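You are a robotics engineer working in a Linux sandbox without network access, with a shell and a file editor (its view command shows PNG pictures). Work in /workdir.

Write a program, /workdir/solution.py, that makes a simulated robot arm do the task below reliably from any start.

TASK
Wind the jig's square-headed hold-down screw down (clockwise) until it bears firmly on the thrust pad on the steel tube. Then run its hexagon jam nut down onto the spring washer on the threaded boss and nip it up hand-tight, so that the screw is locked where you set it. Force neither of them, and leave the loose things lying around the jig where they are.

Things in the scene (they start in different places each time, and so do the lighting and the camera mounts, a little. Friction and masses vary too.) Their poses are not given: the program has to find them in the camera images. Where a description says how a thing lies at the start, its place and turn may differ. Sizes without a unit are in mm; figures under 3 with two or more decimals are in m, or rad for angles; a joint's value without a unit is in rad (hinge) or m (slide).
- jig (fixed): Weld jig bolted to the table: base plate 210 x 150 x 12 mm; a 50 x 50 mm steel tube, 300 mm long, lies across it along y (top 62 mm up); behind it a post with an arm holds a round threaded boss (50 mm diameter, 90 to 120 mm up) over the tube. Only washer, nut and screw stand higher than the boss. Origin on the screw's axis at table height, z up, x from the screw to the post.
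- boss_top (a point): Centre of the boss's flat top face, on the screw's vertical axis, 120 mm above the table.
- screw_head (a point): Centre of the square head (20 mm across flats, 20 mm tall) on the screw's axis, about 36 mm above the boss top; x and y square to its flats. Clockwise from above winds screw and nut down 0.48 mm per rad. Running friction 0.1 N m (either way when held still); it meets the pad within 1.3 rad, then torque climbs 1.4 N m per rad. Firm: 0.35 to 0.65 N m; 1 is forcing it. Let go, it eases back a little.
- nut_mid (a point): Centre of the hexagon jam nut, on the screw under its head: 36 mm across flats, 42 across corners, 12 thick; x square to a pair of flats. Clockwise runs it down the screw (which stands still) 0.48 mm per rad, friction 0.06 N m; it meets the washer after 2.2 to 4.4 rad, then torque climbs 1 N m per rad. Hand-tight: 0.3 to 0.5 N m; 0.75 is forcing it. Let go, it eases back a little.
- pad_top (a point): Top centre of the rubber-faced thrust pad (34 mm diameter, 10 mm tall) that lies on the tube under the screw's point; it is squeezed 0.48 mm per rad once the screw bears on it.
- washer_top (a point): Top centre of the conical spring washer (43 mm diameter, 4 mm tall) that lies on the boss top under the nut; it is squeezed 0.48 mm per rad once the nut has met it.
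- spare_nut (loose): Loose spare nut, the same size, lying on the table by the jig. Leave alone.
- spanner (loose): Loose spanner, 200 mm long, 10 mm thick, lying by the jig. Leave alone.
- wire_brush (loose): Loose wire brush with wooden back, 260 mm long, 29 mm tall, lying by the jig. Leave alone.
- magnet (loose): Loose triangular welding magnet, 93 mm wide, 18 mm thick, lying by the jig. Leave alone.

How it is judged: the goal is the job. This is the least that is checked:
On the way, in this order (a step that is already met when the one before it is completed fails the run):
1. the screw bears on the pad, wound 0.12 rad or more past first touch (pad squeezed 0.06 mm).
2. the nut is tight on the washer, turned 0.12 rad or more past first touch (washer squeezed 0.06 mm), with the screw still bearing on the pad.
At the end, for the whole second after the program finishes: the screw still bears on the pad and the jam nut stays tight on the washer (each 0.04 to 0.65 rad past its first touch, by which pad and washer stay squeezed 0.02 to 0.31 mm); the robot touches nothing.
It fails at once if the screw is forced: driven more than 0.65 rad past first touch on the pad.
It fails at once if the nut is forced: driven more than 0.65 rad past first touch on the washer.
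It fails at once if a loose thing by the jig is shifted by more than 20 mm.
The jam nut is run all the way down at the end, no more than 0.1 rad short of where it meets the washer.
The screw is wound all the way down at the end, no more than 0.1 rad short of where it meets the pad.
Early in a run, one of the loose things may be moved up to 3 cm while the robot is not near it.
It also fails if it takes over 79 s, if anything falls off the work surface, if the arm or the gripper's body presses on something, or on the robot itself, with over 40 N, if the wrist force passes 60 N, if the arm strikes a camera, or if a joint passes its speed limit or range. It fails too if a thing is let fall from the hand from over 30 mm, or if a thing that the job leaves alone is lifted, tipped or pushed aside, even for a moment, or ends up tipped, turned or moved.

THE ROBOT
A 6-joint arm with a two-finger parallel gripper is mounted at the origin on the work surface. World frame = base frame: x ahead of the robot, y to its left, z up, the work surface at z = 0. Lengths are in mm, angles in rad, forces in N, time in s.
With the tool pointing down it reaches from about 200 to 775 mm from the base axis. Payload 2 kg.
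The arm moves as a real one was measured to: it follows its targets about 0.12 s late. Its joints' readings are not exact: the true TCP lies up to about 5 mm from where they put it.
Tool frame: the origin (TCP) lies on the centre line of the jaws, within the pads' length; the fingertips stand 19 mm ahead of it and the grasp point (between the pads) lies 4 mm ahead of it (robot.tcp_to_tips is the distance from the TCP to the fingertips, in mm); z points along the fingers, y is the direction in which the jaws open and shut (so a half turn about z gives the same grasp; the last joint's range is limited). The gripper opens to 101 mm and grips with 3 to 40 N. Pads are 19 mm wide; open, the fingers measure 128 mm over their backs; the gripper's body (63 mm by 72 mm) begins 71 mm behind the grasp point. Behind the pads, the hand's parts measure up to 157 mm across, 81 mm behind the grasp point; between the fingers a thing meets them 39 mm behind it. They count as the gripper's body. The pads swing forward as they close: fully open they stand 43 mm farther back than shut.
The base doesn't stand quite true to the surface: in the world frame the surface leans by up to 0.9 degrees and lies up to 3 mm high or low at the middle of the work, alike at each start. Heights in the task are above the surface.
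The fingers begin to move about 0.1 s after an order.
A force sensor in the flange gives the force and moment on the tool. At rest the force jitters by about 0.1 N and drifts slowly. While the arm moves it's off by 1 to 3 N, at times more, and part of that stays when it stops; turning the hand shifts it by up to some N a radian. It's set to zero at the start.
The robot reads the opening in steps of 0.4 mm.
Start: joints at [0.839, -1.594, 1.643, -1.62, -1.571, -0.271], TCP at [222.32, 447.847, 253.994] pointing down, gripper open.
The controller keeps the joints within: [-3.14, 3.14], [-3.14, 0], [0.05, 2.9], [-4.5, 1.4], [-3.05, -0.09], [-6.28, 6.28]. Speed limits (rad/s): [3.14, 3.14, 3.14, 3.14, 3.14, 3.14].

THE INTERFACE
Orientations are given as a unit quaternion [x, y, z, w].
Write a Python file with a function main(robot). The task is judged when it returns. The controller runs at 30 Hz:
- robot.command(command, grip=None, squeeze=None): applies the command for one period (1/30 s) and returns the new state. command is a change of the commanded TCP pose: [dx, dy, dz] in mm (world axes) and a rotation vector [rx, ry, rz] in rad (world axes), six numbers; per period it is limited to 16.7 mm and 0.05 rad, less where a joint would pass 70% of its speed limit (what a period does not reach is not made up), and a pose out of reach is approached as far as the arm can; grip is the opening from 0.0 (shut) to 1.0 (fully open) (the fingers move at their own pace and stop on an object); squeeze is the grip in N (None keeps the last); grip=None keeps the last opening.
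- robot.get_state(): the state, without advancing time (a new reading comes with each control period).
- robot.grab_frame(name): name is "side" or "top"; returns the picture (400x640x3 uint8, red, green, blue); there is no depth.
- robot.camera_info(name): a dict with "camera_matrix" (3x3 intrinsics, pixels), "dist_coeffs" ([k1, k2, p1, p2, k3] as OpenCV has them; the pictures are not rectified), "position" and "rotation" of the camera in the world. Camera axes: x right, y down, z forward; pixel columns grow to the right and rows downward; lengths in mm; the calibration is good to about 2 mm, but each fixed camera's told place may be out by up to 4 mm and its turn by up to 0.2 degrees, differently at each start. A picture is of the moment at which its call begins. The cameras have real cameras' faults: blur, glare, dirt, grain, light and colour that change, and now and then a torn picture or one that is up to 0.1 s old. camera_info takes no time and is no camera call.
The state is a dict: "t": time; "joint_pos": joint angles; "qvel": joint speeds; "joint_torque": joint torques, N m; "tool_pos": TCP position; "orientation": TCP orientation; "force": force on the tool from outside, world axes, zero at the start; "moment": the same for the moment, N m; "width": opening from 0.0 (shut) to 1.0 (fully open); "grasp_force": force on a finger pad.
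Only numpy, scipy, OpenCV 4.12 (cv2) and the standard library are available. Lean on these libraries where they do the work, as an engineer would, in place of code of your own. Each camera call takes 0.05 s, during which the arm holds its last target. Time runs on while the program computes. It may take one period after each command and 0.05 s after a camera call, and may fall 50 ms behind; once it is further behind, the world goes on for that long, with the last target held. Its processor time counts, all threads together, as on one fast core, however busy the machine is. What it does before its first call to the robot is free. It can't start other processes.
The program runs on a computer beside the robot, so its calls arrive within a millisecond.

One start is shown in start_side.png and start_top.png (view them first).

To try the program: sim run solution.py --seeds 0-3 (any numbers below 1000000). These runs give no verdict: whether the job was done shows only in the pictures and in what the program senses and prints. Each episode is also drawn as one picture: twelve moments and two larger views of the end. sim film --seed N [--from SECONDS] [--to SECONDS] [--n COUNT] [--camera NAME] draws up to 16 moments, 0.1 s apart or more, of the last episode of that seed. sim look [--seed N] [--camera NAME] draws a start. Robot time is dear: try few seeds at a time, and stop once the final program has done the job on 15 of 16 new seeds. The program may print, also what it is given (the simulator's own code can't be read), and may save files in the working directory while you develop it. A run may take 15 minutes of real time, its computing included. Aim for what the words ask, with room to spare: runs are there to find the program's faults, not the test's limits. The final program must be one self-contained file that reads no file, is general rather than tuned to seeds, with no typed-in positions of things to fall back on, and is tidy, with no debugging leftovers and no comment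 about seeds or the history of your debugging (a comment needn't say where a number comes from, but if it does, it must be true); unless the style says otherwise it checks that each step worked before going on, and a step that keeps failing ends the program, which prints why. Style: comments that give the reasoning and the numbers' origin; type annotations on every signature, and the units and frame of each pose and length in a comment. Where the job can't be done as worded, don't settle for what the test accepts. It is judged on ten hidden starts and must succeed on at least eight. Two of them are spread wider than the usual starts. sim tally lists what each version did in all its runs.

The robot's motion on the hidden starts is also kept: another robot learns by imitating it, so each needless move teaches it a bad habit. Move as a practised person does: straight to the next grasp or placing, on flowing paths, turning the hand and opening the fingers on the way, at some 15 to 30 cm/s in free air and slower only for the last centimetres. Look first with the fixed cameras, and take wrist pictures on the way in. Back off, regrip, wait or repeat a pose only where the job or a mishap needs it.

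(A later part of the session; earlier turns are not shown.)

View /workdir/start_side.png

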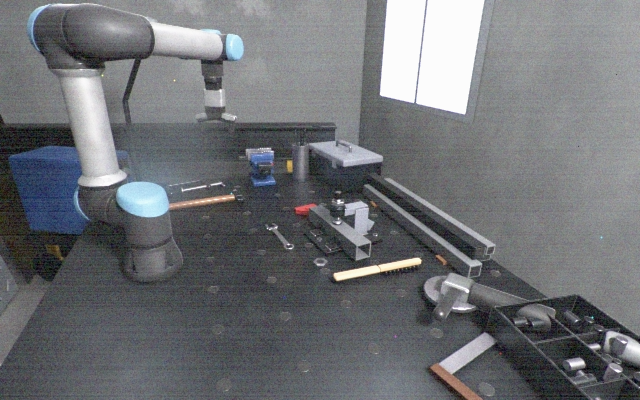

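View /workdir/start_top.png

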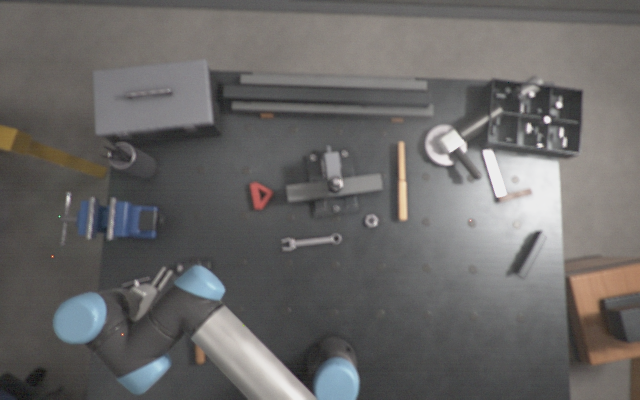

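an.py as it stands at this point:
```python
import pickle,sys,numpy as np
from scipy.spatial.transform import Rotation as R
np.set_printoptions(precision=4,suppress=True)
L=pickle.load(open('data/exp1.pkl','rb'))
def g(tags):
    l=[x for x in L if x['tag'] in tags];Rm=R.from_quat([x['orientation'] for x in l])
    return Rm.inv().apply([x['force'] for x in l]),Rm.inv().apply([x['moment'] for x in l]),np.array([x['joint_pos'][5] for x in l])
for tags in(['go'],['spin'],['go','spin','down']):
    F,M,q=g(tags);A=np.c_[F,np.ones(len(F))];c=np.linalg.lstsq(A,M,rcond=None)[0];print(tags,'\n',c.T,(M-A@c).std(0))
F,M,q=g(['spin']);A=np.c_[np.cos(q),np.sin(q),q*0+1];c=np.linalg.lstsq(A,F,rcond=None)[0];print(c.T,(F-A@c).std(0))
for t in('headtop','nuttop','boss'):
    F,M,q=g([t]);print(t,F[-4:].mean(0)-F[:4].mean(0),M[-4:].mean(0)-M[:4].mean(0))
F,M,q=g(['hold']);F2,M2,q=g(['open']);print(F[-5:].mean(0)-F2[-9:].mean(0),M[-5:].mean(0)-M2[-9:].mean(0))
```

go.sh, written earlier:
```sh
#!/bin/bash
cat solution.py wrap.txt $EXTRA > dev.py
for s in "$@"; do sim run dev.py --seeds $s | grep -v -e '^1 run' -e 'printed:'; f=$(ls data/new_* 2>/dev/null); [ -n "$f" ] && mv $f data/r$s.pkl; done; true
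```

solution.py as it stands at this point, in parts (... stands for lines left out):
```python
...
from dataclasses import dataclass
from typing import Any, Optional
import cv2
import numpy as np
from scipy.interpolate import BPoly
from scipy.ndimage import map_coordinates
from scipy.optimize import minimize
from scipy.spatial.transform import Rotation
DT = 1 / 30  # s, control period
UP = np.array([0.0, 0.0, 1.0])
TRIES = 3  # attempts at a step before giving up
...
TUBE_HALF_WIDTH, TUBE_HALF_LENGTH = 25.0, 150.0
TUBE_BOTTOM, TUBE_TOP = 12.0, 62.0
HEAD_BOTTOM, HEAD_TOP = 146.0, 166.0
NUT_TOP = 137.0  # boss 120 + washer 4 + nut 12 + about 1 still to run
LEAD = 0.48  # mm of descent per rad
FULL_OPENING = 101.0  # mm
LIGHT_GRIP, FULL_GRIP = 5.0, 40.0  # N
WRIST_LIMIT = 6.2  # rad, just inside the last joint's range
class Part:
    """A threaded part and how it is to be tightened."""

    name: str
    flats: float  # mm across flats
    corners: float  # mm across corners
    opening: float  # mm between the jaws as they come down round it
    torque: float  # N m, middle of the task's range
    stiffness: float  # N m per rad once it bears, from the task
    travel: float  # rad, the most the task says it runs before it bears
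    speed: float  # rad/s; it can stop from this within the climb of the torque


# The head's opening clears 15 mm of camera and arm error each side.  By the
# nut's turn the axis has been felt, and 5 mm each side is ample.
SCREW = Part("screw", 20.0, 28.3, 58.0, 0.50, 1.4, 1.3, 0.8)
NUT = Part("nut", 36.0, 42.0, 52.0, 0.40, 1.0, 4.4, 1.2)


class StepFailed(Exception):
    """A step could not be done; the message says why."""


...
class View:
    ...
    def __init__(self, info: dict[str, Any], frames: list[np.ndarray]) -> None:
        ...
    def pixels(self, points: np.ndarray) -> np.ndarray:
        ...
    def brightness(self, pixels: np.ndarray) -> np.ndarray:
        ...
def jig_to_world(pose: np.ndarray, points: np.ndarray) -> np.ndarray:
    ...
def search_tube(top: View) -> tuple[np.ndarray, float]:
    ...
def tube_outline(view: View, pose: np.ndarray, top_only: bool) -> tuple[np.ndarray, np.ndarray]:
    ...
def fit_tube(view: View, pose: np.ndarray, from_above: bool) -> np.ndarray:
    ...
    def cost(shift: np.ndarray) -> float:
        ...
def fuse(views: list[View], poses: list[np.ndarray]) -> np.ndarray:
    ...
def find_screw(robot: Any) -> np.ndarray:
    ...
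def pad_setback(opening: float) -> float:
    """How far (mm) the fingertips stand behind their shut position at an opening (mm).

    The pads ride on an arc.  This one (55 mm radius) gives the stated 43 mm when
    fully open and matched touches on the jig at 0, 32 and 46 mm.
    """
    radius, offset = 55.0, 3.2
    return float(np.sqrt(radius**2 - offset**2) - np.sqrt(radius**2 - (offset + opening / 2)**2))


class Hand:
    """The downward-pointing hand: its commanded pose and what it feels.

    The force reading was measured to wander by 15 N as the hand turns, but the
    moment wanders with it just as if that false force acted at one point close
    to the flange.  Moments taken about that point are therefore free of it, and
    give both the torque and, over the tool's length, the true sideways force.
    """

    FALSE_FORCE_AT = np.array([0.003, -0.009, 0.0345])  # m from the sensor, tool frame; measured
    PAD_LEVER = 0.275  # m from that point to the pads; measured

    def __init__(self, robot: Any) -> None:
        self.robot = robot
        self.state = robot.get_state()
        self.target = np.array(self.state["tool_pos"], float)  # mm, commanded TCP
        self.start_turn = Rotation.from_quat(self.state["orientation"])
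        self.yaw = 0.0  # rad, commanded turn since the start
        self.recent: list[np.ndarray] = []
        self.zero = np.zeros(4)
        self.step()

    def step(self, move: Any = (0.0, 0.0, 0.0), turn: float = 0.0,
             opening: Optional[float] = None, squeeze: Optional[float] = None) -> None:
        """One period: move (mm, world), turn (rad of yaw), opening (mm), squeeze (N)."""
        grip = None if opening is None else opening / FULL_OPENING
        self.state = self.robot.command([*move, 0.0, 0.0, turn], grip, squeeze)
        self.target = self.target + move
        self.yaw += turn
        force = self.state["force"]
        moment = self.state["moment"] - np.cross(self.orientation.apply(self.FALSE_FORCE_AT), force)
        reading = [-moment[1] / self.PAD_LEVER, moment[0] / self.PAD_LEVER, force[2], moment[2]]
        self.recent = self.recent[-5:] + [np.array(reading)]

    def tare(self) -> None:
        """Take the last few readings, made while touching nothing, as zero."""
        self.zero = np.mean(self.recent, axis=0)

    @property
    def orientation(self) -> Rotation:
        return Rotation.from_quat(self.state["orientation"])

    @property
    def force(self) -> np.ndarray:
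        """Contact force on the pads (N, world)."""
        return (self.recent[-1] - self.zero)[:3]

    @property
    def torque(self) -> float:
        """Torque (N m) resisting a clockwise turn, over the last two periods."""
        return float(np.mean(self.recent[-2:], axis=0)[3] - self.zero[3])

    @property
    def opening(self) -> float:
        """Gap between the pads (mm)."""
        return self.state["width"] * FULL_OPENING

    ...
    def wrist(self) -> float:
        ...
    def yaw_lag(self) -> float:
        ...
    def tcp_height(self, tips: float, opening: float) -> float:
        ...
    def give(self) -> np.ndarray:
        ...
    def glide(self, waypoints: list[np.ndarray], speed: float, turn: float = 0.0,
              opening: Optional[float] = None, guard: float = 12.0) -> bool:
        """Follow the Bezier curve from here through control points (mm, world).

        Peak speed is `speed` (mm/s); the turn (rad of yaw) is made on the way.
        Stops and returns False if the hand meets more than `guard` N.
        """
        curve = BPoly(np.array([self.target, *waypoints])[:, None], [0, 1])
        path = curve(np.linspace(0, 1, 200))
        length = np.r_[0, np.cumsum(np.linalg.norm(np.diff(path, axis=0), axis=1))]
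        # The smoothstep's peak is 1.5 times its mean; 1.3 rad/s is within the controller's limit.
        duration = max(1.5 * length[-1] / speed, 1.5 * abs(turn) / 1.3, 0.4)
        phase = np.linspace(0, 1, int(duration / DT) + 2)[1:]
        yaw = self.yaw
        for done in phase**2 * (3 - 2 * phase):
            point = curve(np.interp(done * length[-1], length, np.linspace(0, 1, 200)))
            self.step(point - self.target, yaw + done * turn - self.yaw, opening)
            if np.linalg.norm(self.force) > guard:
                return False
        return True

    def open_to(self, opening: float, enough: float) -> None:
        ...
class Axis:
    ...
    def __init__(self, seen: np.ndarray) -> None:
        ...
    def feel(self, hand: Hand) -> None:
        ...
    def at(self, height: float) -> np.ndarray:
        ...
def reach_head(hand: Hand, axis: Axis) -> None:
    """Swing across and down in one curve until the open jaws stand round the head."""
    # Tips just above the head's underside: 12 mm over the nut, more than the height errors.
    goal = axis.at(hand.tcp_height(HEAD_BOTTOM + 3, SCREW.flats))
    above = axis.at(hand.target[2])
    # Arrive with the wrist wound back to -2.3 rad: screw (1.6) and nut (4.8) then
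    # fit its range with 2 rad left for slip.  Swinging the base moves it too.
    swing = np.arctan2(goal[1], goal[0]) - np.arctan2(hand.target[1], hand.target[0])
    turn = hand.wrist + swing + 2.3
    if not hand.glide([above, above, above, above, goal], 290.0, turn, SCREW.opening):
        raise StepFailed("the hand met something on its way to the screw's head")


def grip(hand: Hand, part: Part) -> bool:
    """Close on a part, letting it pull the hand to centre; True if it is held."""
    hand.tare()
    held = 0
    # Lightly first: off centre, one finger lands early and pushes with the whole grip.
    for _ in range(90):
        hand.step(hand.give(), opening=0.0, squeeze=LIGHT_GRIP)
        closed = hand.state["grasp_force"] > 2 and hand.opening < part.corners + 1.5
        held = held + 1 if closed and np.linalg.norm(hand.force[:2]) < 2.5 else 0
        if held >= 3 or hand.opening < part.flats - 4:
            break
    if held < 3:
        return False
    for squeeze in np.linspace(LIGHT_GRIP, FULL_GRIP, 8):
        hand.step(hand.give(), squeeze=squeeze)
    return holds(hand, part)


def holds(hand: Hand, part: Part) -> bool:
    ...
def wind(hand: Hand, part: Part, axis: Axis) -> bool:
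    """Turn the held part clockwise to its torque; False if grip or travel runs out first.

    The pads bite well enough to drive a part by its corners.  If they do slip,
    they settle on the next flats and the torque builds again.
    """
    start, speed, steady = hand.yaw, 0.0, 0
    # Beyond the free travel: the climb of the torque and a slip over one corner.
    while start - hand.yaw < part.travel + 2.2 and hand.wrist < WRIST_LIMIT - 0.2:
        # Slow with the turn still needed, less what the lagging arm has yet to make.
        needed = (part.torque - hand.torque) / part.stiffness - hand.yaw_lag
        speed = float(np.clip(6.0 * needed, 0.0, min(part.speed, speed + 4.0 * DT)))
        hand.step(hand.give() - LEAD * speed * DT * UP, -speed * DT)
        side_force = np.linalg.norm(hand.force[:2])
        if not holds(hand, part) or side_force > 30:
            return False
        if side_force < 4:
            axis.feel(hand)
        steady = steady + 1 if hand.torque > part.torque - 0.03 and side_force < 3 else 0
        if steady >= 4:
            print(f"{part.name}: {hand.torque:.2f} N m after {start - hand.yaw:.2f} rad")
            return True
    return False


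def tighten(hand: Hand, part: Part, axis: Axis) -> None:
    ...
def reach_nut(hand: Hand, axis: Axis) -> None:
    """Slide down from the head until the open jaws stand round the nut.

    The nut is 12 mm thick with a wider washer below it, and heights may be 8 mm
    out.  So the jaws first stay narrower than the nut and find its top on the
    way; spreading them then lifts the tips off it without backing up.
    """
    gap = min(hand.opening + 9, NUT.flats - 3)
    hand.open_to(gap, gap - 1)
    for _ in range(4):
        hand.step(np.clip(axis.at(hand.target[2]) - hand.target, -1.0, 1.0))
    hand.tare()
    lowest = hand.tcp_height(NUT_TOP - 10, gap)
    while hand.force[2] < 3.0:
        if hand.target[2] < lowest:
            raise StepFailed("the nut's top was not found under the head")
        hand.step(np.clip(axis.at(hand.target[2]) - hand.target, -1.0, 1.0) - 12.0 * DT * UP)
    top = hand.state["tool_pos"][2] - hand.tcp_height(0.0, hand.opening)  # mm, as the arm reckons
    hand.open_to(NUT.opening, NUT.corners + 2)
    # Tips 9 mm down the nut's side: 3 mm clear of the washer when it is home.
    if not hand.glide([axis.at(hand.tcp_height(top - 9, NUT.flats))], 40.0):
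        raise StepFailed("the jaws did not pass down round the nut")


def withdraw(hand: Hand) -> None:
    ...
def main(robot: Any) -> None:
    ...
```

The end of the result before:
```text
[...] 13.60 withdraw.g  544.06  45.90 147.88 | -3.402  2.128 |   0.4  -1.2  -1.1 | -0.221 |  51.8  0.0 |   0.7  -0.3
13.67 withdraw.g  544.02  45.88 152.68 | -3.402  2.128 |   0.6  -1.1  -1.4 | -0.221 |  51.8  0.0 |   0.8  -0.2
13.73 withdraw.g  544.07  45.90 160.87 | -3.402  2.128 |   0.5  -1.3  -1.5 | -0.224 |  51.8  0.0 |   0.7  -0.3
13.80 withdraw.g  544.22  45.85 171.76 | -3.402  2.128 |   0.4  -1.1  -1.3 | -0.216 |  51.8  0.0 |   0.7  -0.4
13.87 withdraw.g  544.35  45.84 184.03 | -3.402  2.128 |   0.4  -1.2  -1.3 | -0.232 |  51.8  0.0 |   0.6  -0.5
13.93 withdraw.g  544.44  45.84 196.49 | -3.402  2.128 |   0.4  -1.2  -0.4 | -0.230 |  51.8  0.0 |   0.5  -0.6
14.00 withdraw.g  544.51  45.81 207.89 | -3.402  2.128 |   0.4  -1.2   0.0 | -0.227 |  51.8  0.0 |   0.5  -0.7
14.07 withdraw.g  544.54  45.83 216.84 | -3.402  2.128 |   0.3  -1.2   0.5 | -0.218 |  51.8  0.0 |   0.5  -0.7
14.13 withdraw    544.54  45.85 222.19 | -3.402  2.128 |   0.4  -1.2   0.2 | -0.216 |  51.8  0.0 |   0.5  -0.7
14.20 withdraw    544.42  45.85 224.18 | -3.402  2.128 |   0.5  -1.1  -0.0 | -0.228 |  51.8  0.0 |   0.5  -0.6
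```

```bash
cd /workdir; cat > an.py <<'E'
import pickle,sys,numpy as np
from scipy.spatial.transform import Rotation as R
np.set_printoptions(precision=4,suppress=True,linewidth=200)
for s in sys.argv[1:]:
    L=pickle.load(open('data/r%s.pkl'%s,'rb'))
    Rm=R.from_quat([x['orientation'] for x in L]);F=Rm.inv().apply([x['force'] for x in L]);M=Rm.inv().apply([x['moment'] for x in L])
    tag=np.array([x['tag'] for x in L]);print('seed',s)
    a=tag=='reach_hea.g';w=tag=='withdraw.g';n=tag=='reach_nut.g'
    for name,m in(('approach',a),('+nut',a|n),('all',a|w|n)):
        A=np.c_[F[m],np.ones(m.sum())];c=np.linalg.lstsq(A,M[m],rcond=None)[0];print(name,'\n',c.T,(M[m]-A@c).std(0),'end resid',(M[w]-np.c_[F[w],np.ones(w.sum())]@c).mean(0))
    print(F[a][-1],F[n][-1],F[w][-1])
E
python an.py 0 1
```

```text
seed 0
approach 
 [[ 0.0109 -0.0259  0.0108  0.0294]
 [ 0.0333  0.0072  0.0275  0.0124]
 [ 0.0039  0.0011 -0.0007 -0.0016]] [0.0177 0.0334 0.0053] end resid [-0.0189  0.0511  0.0219]
+nut 
 [[ 0.0033 -0.0298  0.0182  0.0121]
 [ 0.0304  0.006   0.0284  0.0084]
 [ 0.0047  0.0015 -0.0015  0.0001]] [0.0195 0.0316 0.0052] end resid [0.0063 0.0627 0.0192]
all 
 [[ 0.0047 -0.0296  0.0144  0.013 ]
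 [ 0.0412  0.0078  0.0229  0.0084]
 [ 0.0079  0.0021 -0.0015 -0.0003]] [0.019  0.0306 0.0054] end resid [0.0002 0.0051 0.0017]
[ 2.9454 -9.4772  0.9788] [0.6633 0.4734 0.0577] [  7.8246 -11.575   -1.0503]
seed 1
approach 
 [[-0.0059 -0.0106  0.0101  0.0325]
 [ 0.0084 -0.0139  0.0223  0.0059]
 [-0.0009  0.0114  0.0013  0.0025]] [0.0142 0.0364 0.0078] end resid [0.0101 0.1555 0.0688]
+nut 
 [[-0.0022 -0.0107  0.0124  0.0202]
 [ 0.0074 -0.0138  0.021   0.0086]
 [-0.0006  0.0114  0.0015  0.0013]] [0.0165 0.0344 0.0076] end resid [0.0403 0.1473 0.0717]
all 
 [[-0.0053 -0.0088  0.0106  0.0239]
 [-0.0039 -0.0068  0.0186  0.0231]
 [-0.0061  0.0147  0.0032  0.0088]] [0.0162 0.0344 0.0083] end resid [0.0011 0.0035 0.0016]
[4.2764 5.0822 0.1396] [ 0.5174  0.1022 -0.0348] [-3.828  11.554  -0.8386]
```

```bash
cd /workdir; cat > plot.py <<'E'
import cv2,numpy as np
def panel(series,title,W=640,H=260,yr=None):
    im=np.full((H,W,3),255,np.uint8);C=[(0,0,220),(0,150,0),(220,0,0),(0,0,0),(200,0,200)]
    X=np.concatenate([s[0] for s in series]);Y=np.concatenate([s[1] for s in series]);x0,x1=X.min(),X.max();y0,y1=yr or (Y.min(),Y.max())
    px=lambda x:45+(x-x0)/(x1-x0)*(W-55);py=lambda y:H-18-(y-y0)/(y1-y0)*(H-35)
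    def ticks(a,b):
        s=10**np.floor(np.log10((b-a)/3));s*=[k for k in(1,2,5,10) if (b-a)/(s*k)<11][0];return np.arange(np.ceil(a/s),b/s)*s
    for y in ticks(y0,y1):cv2.line(im,(45,int(py(y))),(W,int(py(y))),(220,)*3);cv2.putText(im,'%.3g'%y,(0,int(py(y))+4),0,.4,(0,0,0))
    for x in ticks(x0,x1):cv2.line(im,(int(px(x)),0),(int(px(x)),H-18),(220,)*3);cv2.putText(im,'%.3g'%x,(int(px(x))-8,H-3),0,.4,(0,0,0))
    for (x,y),c in zip(series,C):cv2.polylines(im,[np.c_[px(np.array(x)),py(np.array(y))].astype(np.int32)],False,c,1,cv2.LINE_AA)
    cv2.putText(im,title,(50,14),0,.5,(0,0,0));return im
E
cat > p1.py <<'E'
import pickle,sys,numpy as np,cv2
from plot import panel
from scipy.spatial.transform import Rotation as R
cols=[]
for s in sys.argv[1:]:
    L=pickle.load(open('data/r%s.pkl'%s,'rb'));t=np.array([x['t'] for x in L])
    Rm=R.from_quat([x['orientation'] for x in L]);F=Rm.inv().apply([x['force'] for x in L]);M=Rm.inv().apply([x['moment'] for x in L])
    cols.append(np.vstack([panel([(t,F[:,i]) for i in range(3)],'F tool',W=950),panel([(t,M[:,i]) for i in range(2)],'M tool',W=950,yr=(-.8,.8)),panel([(t,-M[:,2]),(t,[x['tau'] for x in L])],'Mz',W=950,H=400),panel([(t,[x['yaw'] for x in L])],'yaw',W=950)]))
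cv2.imwrite('v.png',np.hstack(cols))
E
python p1.py 0 1
```

View /workdir/v.png

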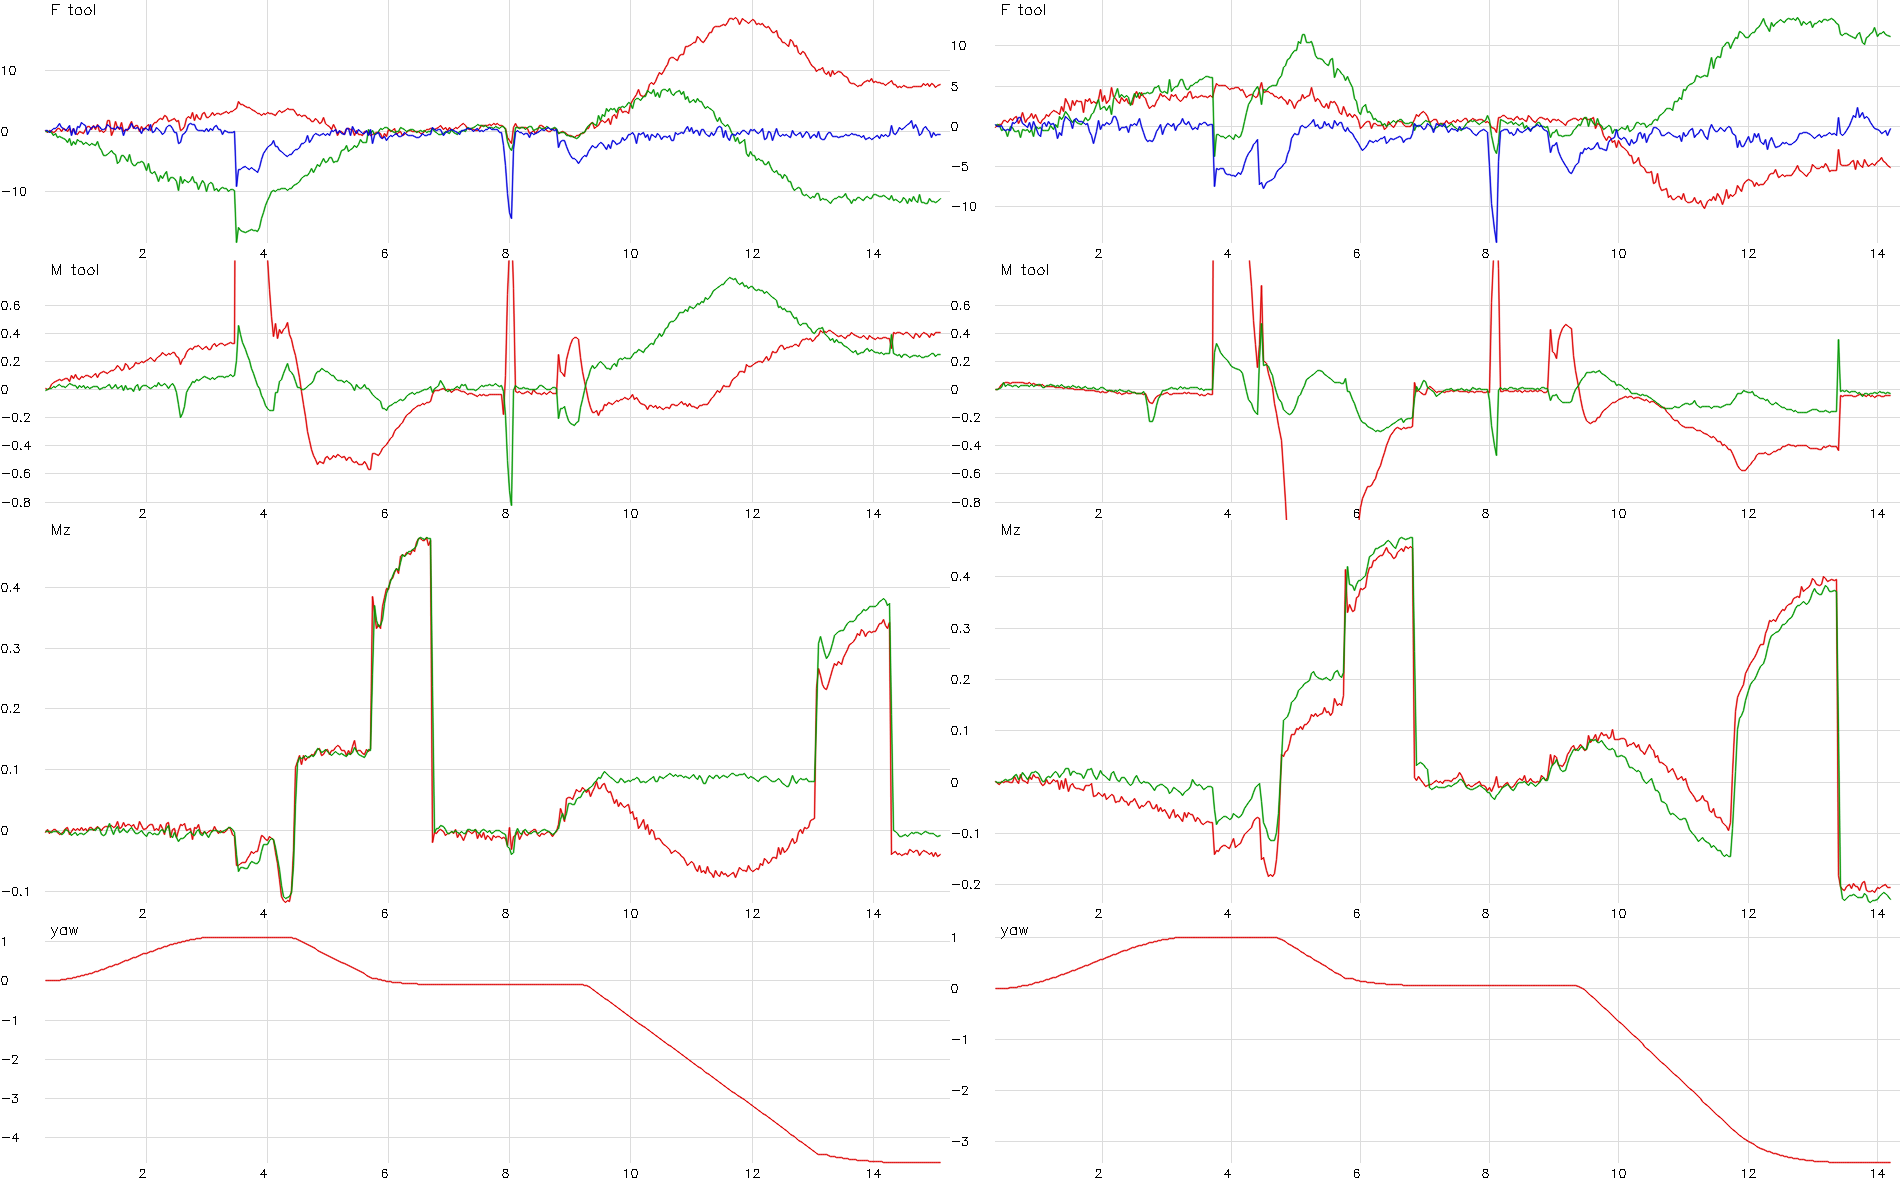

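```bash
cd /workdir; python - <<'E'
s=open('solution.py').read()
a=s.index('class Hand:');b=s.index('    @property\n    def opening')
s=s[:a]+'''class Sensor:
    """The wrist sensor, freed of the error that turning the hand puts in it.

    The force reading was measured to wander by up to 19 N as the hand turns, and
    the torque by 0.3 N m, more than the nut's whole range.  But the moment wanders
    just as if the false force acted at one point near the flange, a different one
    at each start.  That point is fitted whenever the true load is steady.  Moments
    about it give the true torque and, over the tool's length, the true side force.
    """

    PAD_LEVER = 0.31  # m from the sensor to the pads, measured as moment over force
    NOISE = np.array([0.03, 0.03, 0.005])  # N m about the tool's axes, measured in motion

    def __init__(self) -> None:
        self.readings: list[np.ndarray] = []  # force (N) and moment (N m), tool frame
        self.zero = np.zeros(6)
        self.point = np.zeros(3)  # m from the sensor, tool frame
        self.spells: dict[str, tuple[np.ndarray, np.ndarray]] = {}

    def read(self, state: dict[str, Any]) -> None:
        """Keep a new reading."""
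        loads = np.array([state["force"], state["moment"]])
        tool_loads = Rotation.from_quat(state["orientation"]).apply(loads, inverse=True)
        self.readings = self.readings[-5:] + [tool_loads.ravel()]

    def tare(self) -> None:
        """Take the last few readings, made while touching nothing, as zero."""
        self.zero = np.mean(self.readings, axis=0)

    def learn(self, spell: str, torque_only: bool) -> None:
        """Add the last reading to a named spell of steady load, and refit the point."""
        force, moment = self.readings[-1].reshape(2, 3)
        weight = np.array([not torque_only, not torque_only, True]) / self.NOISE
        # moment = point x force + the spell's own steady moment
        rows = np.hstack([np.cross(np.eye(3), force).T, np.eye(3)]) * weight[:, None]
        normal, right = self.spells.get(spell, (1e-6 * np.eye(6), np.zeros(6)))
        self.spells[spell] = normal + rows.T @ rows, right + rows.T @ (moment * weight)
        total, total_right = np.eye(3) / 0.01**2, np.zeros(3)  # near the flange until shown
        for normal, right in self.spells.values():
            steady = normal[:3, 3:] @ np.linalg.inv(normal[3:, 3:])  # eliminates that moment
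            total += normal[:3, :3] - steady @ normal[3:, :3]
            total_right += right[:3] - steady @ right[3:]
        self.point = np.linalg.solve(total, total_right)

    def load(self, periods: int) -> tuple[np.ndarray, float]:
        """Force on the pads (N) and torque about z (N m), tool frame, over the last periods."""
        force, moment = (np.mean(self.readings[-periods:], axis=0) - self.zero).reshape(2, 3)
        moment = moment - np.cross(self.point, force)
        lever = self.PAD_LEVER - self.point[2]
        return np.array([moment[1] / lever, -moment[0] / lever, force[2]]), float(moment[2])


class Hand:
    """The downward-pointing hand: its commanded pose and what it feels."""

    def __init__(self, robot: Any) -> None:
        self.robot = robot
        self.sensor = Sensor()
        self.state = robot.get_state()
        self.sensor.read(self.state)
        self.target = np.array(self.state["tool_pos"], float)  # mm, commanded TCP
        self.start_turn = self.orientation
        self.yaw = 0.0  # rad, commanded turn since the start

    def step(self, move: Any = (0.0, 0.0, 0.0), turn: float = 0.0,
             opening: Optional[float] = None, squeeze: Optional[float] = None) -> None:
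        """One period: move (mm, world), turn (rad of yaw), opening (mm), squeeze (N)."""
        grip = None if opening is None else opening / FULL_OPENING
        self.state = self.robot.command([*move, 0.0, 0.0, turn], grip, squeeze)
        self.sensor.read(self.state)
        self.target = self.target + move
        self.yaw += turn

    @property
    def orientation(self) -> Rotation:
        """The tool frame in the world."""
        return Rotation.from_quat(self.state["orientation"])

    @property
    def force(self) -> np.ndarray:
        """Contact force on the pads (N, world)."""
        return self.orientation.apply(self.sensor.load(1)[0])

    @property
    def torque(self) -> float:
        """Torque (N m) resisting a clockwise turn; tool z points down."""
        return -self.sensor.load(2)[1]

'''+s[b:]
s=s.replace('hand.tare()','hand.sensor.tare()')
s=s.replace('''            if np.linalg.norm(self.force) > guard:
                return False
''','''            if np.linalg.norm(self.force) > guard:
                return False
            if turn:
                self.sensor.learn("free air", torque_only=False)
''')
s=s.replace('[above, above, above, above, goal]','[above, above, goal]')
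s=s.replace('''        needed = (part.torque - hand.torque)''','''        needed = (part.torque + 0.04 - hand.torque)''')
s=s.replace('''        steady = steady + 1 if hand.torque > part.torque - 0.03 and side_force < 3 else 0
        if steady >= 4:''','''        # Running free, the true torque is steady; meeting pad or washer steps it up.
        if side_force < 2 and speed > 0.9 * part.speed and hand.torque < part.friction + 0.09:
            hand.sensor.learn(part.name, torque_only=True)
        steady = steady + 1 if hand.torque > part.torque and side_force < 3 and speed < 0.3 else 0
        if steady >= 3:''')
s=s.replace('''    torque: float  # N m, middle''','''    friction: float  # N m while it runs free, from the task
    torque: float  # N m, middle''').replace('58.0, 0.50','58.0, 0.10, 0.50').replace('52.0, 0.40','52.0, 0.06, 0.40')
s=s.replace('''    hand.open_to(NUT.opening, NUT.corners + 2)
''','''    hand.step((hand.state["tool_pos"][2] - hand.target[2]) * UP, opening=NUT.opening)  # stop here
    hand.open_to(NUT.opening, NUT.corners + 2)
''')
open('solution.py','w').write(s)
E
cat >> wrap.txt <<'E'
_wd=withdraw
def withdraw(hand):
    for _ in range(1): print('point',hand.sensor.point*1000)
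    _wd(hand)
    print('torque reading after release %.3f'%hand.torque)
withdraw.__name__='withdraw'
E
cat > audit.txt <<'E'
def _probe(hand,part):
    # back off, then creep forward to first touch
    assert grip(hand,part)
    def back(n,w):
        for i in range(n): hand.step(hand.give()+LEAD*w*DT*UP,w*DT)
    back(8,0);q0=hand.wrist;w0=hand.opening
    back(50,.5);back(8,0);T=[]
    for i in range(200):
        hand.step(hand.give()-LEAD*.25*DT*UP,-.25*DT);T.append((hand.wrist-q0,hand.torque))
        if i>20 and hand.torque>np.median([t for _,t in T[10:20]])+.2:break
    T=np.array(T);base=np.median(T[10:20,1]);k=np.nonzero(T[:,1]<base+.025)[0][-1]
    print('AUDIT',part.name,'left %.2f rad past touch; run %.3f, gap %.1f->%.1f'%(-T[k,0],base,w0,hand.opening))
    back(30,.5);back(6,0)
def withdraw(hand):
    print('point',hand.sensor.point*1000)
    hand.open_to(52,50)
    for _ in range(30):hand.step()
    print('torque reading after release %.3f'%hand.torque)
    _probe(hand,NUT);hand.open_to(52,50)
    hand.glide([_AX[0].at(hand.target[2]+21)],60.)
    for _ in range(8):hand.step()
    _probe(hand,SCREW);_wd(hand)
E
EXTRA=audit.txt ./go.sh 1 2 3; python p1.py 1 2
```

View /workdir/v.png

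```text
seed 1: ran (32.8 s)
  peaks (forces smoothed over 0.04 s; joint_speed as a share of its limit): {'wrist_N': 9.7, 'joint_speed': 0.38}
    screw: 0.51 N m after 0.96 rad
    nut: 0.41 N m after 3.15 rad
    The screw is firm and its jam nut is hand-tight.
    point [12.97  5.08  6.39]
    torque reading after release -0.028
    AUDIT nut left 0.08 rad past touch; run 0.073, gap 39.0->39.0
    AUDIT screw left -0.01 rad past touch; run 0.115, gap 20.7->20.3
    seen [543.26  54.04] felt-seen [ 1.   -7.43]
seed 1 drawn, picture: /workdir/pics/film_24_1.png
seed 2: ran (32.18 s, 0.05 s of it while the program computed)
  peaks (forces smoothed over 0.04 s; joint_speed as a share of its limit): {'wrist_N': 9.81, 'joint_speed': 0.38}
    screw: 0.51 N m after 0.91 rad
    nut: 0.41 N m after 2.98 rad
    The screw is firm and its jam nut is hand-tight.
    point [-4.26 12.5  -9.49]
    torque reading after release -0.006
    AUDIT nut left 0.08 rad past touch; run 0.063, gap 39.0->39.0
    AUDIT screw left 0.04 rad past touch; run 0.108, gap 23.4->23.4
    seen [553.11  12.24] felt-seen [-2.07 -3.43]
seed 2 drawn, picture: /workdir/pics/film_25_2.png
seed 3: ran (32.05 s, 0.05 s of it while the program computed)
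  peaks (forces smoothed over 0.04 s; joint_speed as a share of its limit): {'wrist_N': 7.03, 'joint_speed': 0.38}
    screw: 0.54 N m after 1.11 rad
    nut: 0.41 N m after 2.78 rad
    The screw is firm and its jam nut is hand-tight.
    point [ 5.18  0.79 -3.65]
    torque reading after release 0.009
    AUDIT nut left 0.09 rad past touch; run 0.056, gap 37.0->37.0
    AUDIT screw left 0.02 rad past touch; run 0.099, gap 25.7->25.7
    seen [539.96 -46.94] felt-seen [ 0.21 -0.66]
seed 3 drawn, picture: /workdir/pics/film_26_3.png
```

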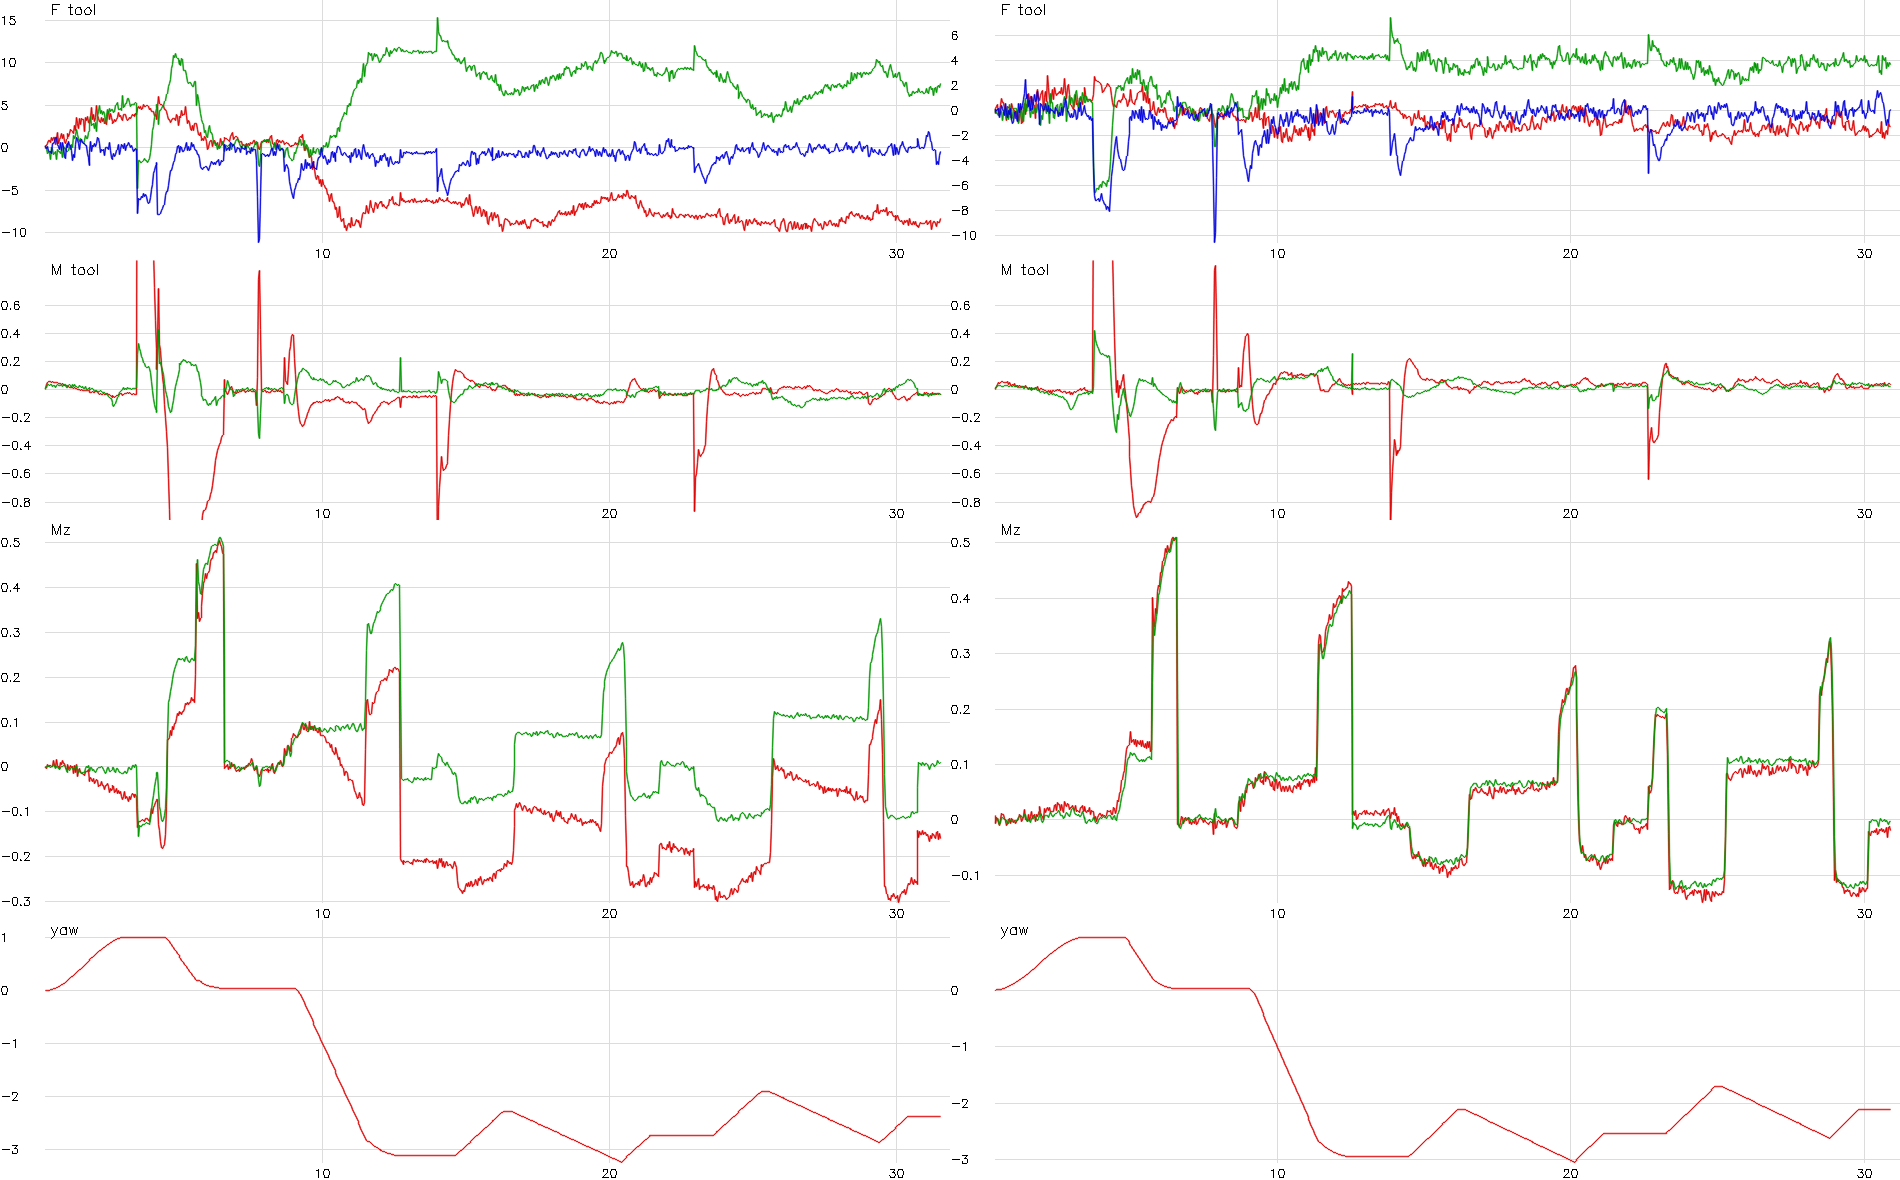

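```bash
cd /workdir; cat > p2.py <<'E'
import pickle,sys,numpy as np,cv2
from plot import panel
cols=[]
for s in sys.argv[1:]:
    L=pickle.load(open('data/r%s.pkl'%s,'rb'))
    g=np.array([x['tag'] in('grip','wind','back','_probe') for x in L]);e=np.nonzero(np.diff(np.r_[0,g,0]))[0].reshape(-1,2)
    P=[]
    for a,b in e:
        q=np.array([x['joint_pos'][5] for x in L[a:b]]);P.append(panel([(q,[x['tau'] for x in L[a:b]]),(q,[(x['width']*101-L[b-1]['width']*101)/10 for x in L[a:b]])],'seed %s t=%.1f w=%.1f'%(s,L[a]['t'],L[b-1]['width']*101),W=640,H=330,yr=(-.2,.55)))
    cols.append(np.vstack(P))
cv2.imwrite('v.png',np.hstack(cols))
E
python p2.py 1 2 3
```

View /workdir/v.png

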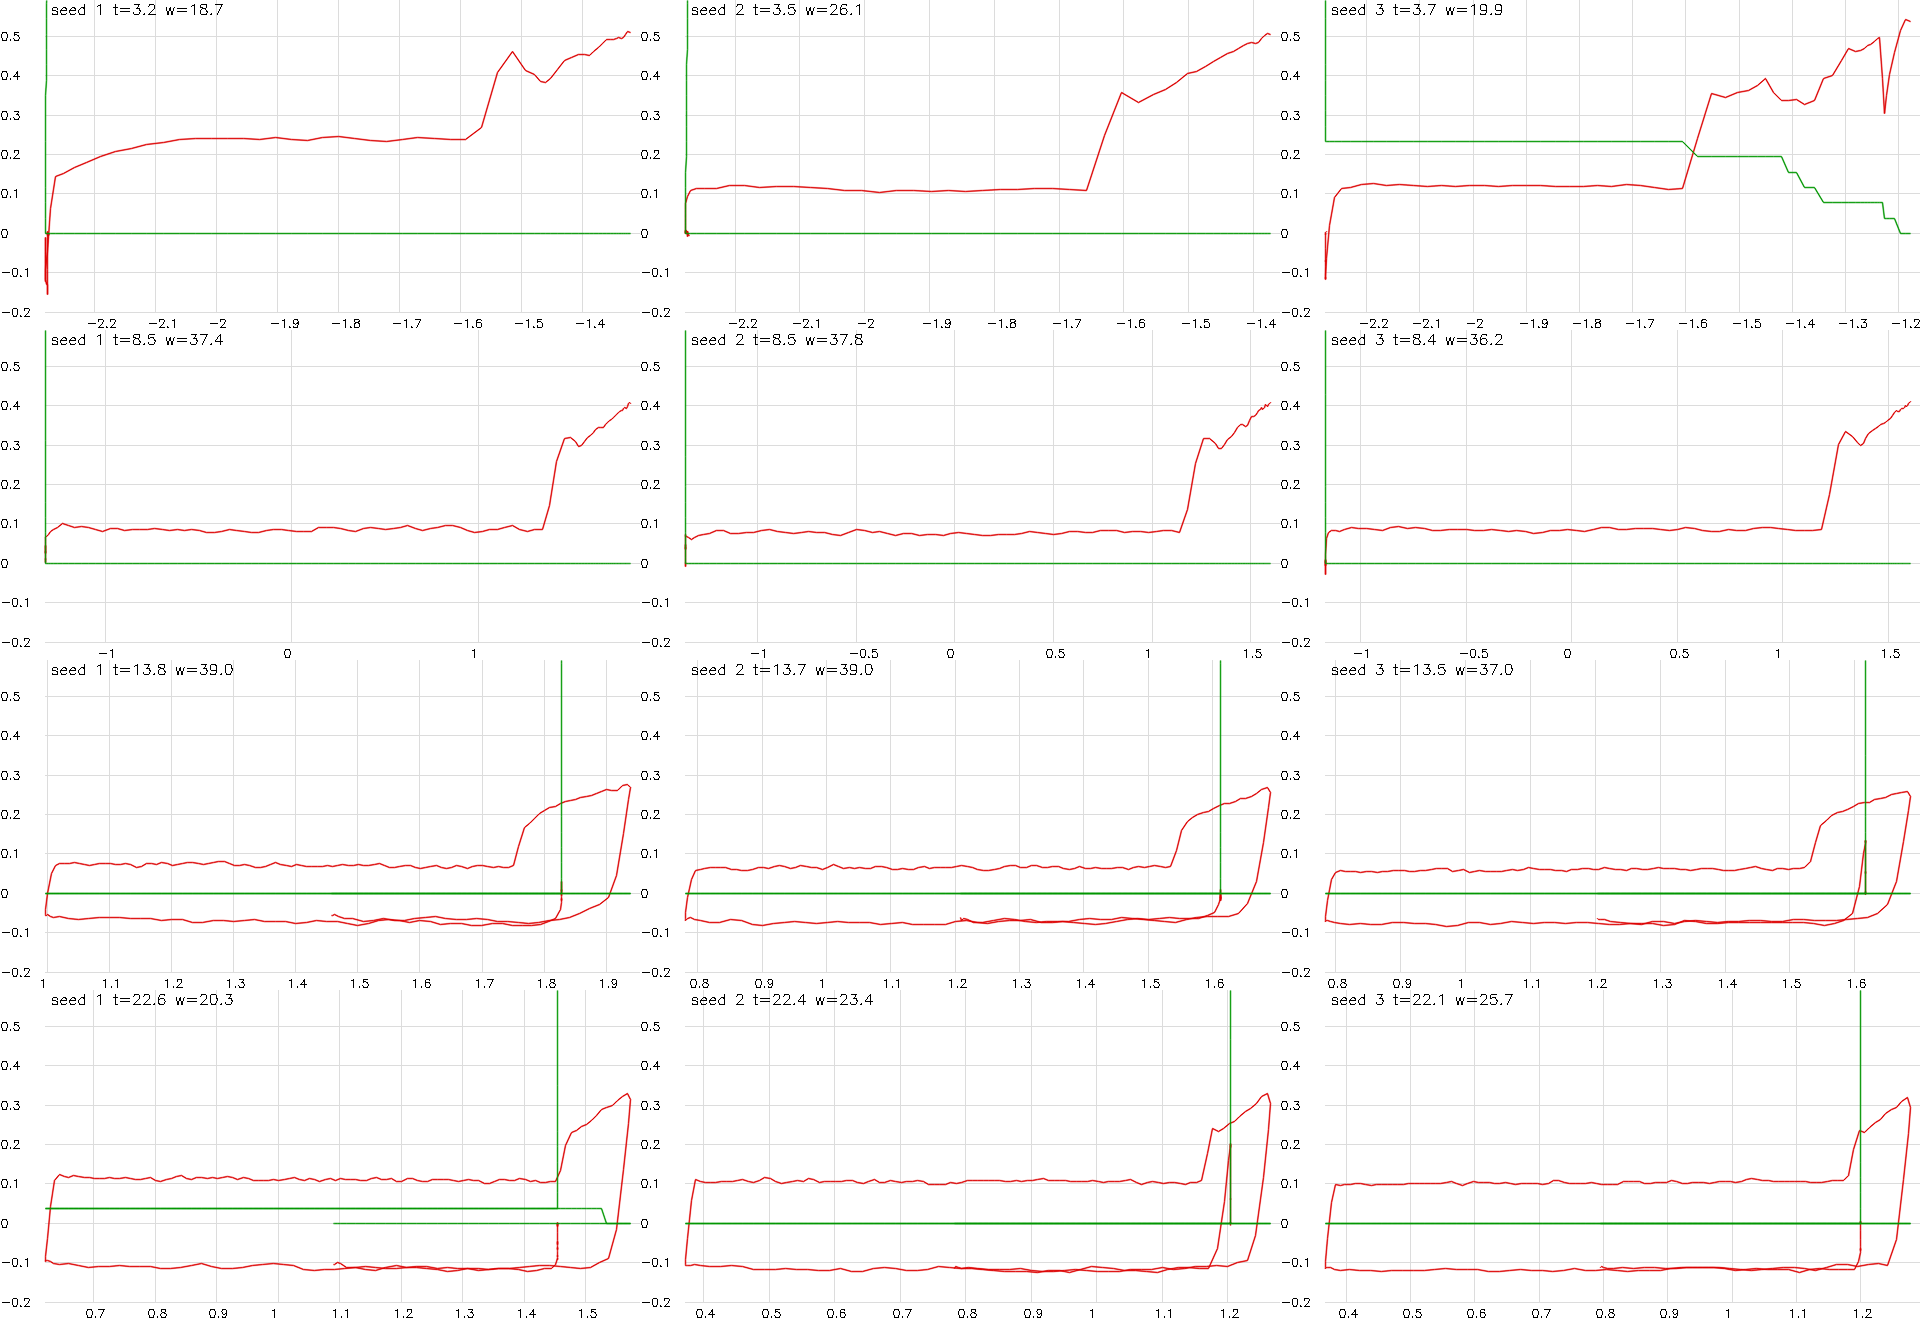

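```bash
cd /workdir; cat > audit2.txt <<'E'
def wind(hand,part,axis):
    def back(n,w):
        for i in range(n): hand.step(hand.give()+LEAD*w*DT*UP,w*DT);axis.feel(hand)
    while hand.torque<part.friction+.08 or hand.sensor.load(6)[1]>0:
        back(1,-.6)
        if hand.torque<part.friction+.05:hand.sensor.learn(part.name,True)
    back(12,.5);back(10,0)
    while hand.torque<.6:
        back(20,-.1);back(8,0)
    back(45,0)
    for i in range(12):
        back(20,.1);back(8,0)
        if hand.torque<-.045:break
    back(10,.3)
    if part is SCREW:
        while hand.torque<.5: back(1,-.25)
        back(5,0)
    return True
E
EXTRA=audit2.txt ./go.sh 2; cat > p3.py <<'E'
import pickle,sys,numpy as np,cv2
from plot import panel
L=pickle.load(open('data/r%s.pkl'%sys.argv[1],'rb'))
g=np.array([x['tag'] in('wind','back','_probe') for x in L]);e=np.nonzero(np.diff(np.r_[0,g,0]))[0].reshape(-1,2)
P=[]
for a,b in e:
    l=L[a:b];q=np.array([x['joint_pos'][5] for x in l]);k=np.argmax(q>q.max()-1.2);l=l[k:];q=q[k:];t=[x['t'] for x in l];tau=[x['tau'] for x in l]
    P.append(np.vstack([panel([(q,tau)],'tau vs q',W=950,H=450),panel([(t,tau),(t,q-q.max()+.6)],'vs t',W=950,H=300),panel([(q,[x['tool_pos'][2]-l[0]['tool_pos'][2] for x in l]),(q,[x['F'][2]/10 for x in l])],'z, Fz/10',W=950),panel([(q,[x['width']*101 for x in l]),(q,[x['grasp_force'] for x in l])],'w',W=950)]))
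cv2.imwrite('v.png',np.hstack(P))
E
python p3.py 2
```

View /workdir/v.png

```text
seed 2: ran (59.13 s)
  peaks (forces smoothed over 0.04 s; joint_speed as a share of its limit): {'wrist_N': 9.87, 'joint_speed': 0.34}
    The screw is firm and its jam nut is hand-tight.
    point [ -1.76  11.11 -11.42]
    torque reading after release -0.013
    seen [553.11  12.24] felt-seen [-1.95 -3.46]
seed 2 drawn, picture: /workdir/pics/film_27_2.png
```

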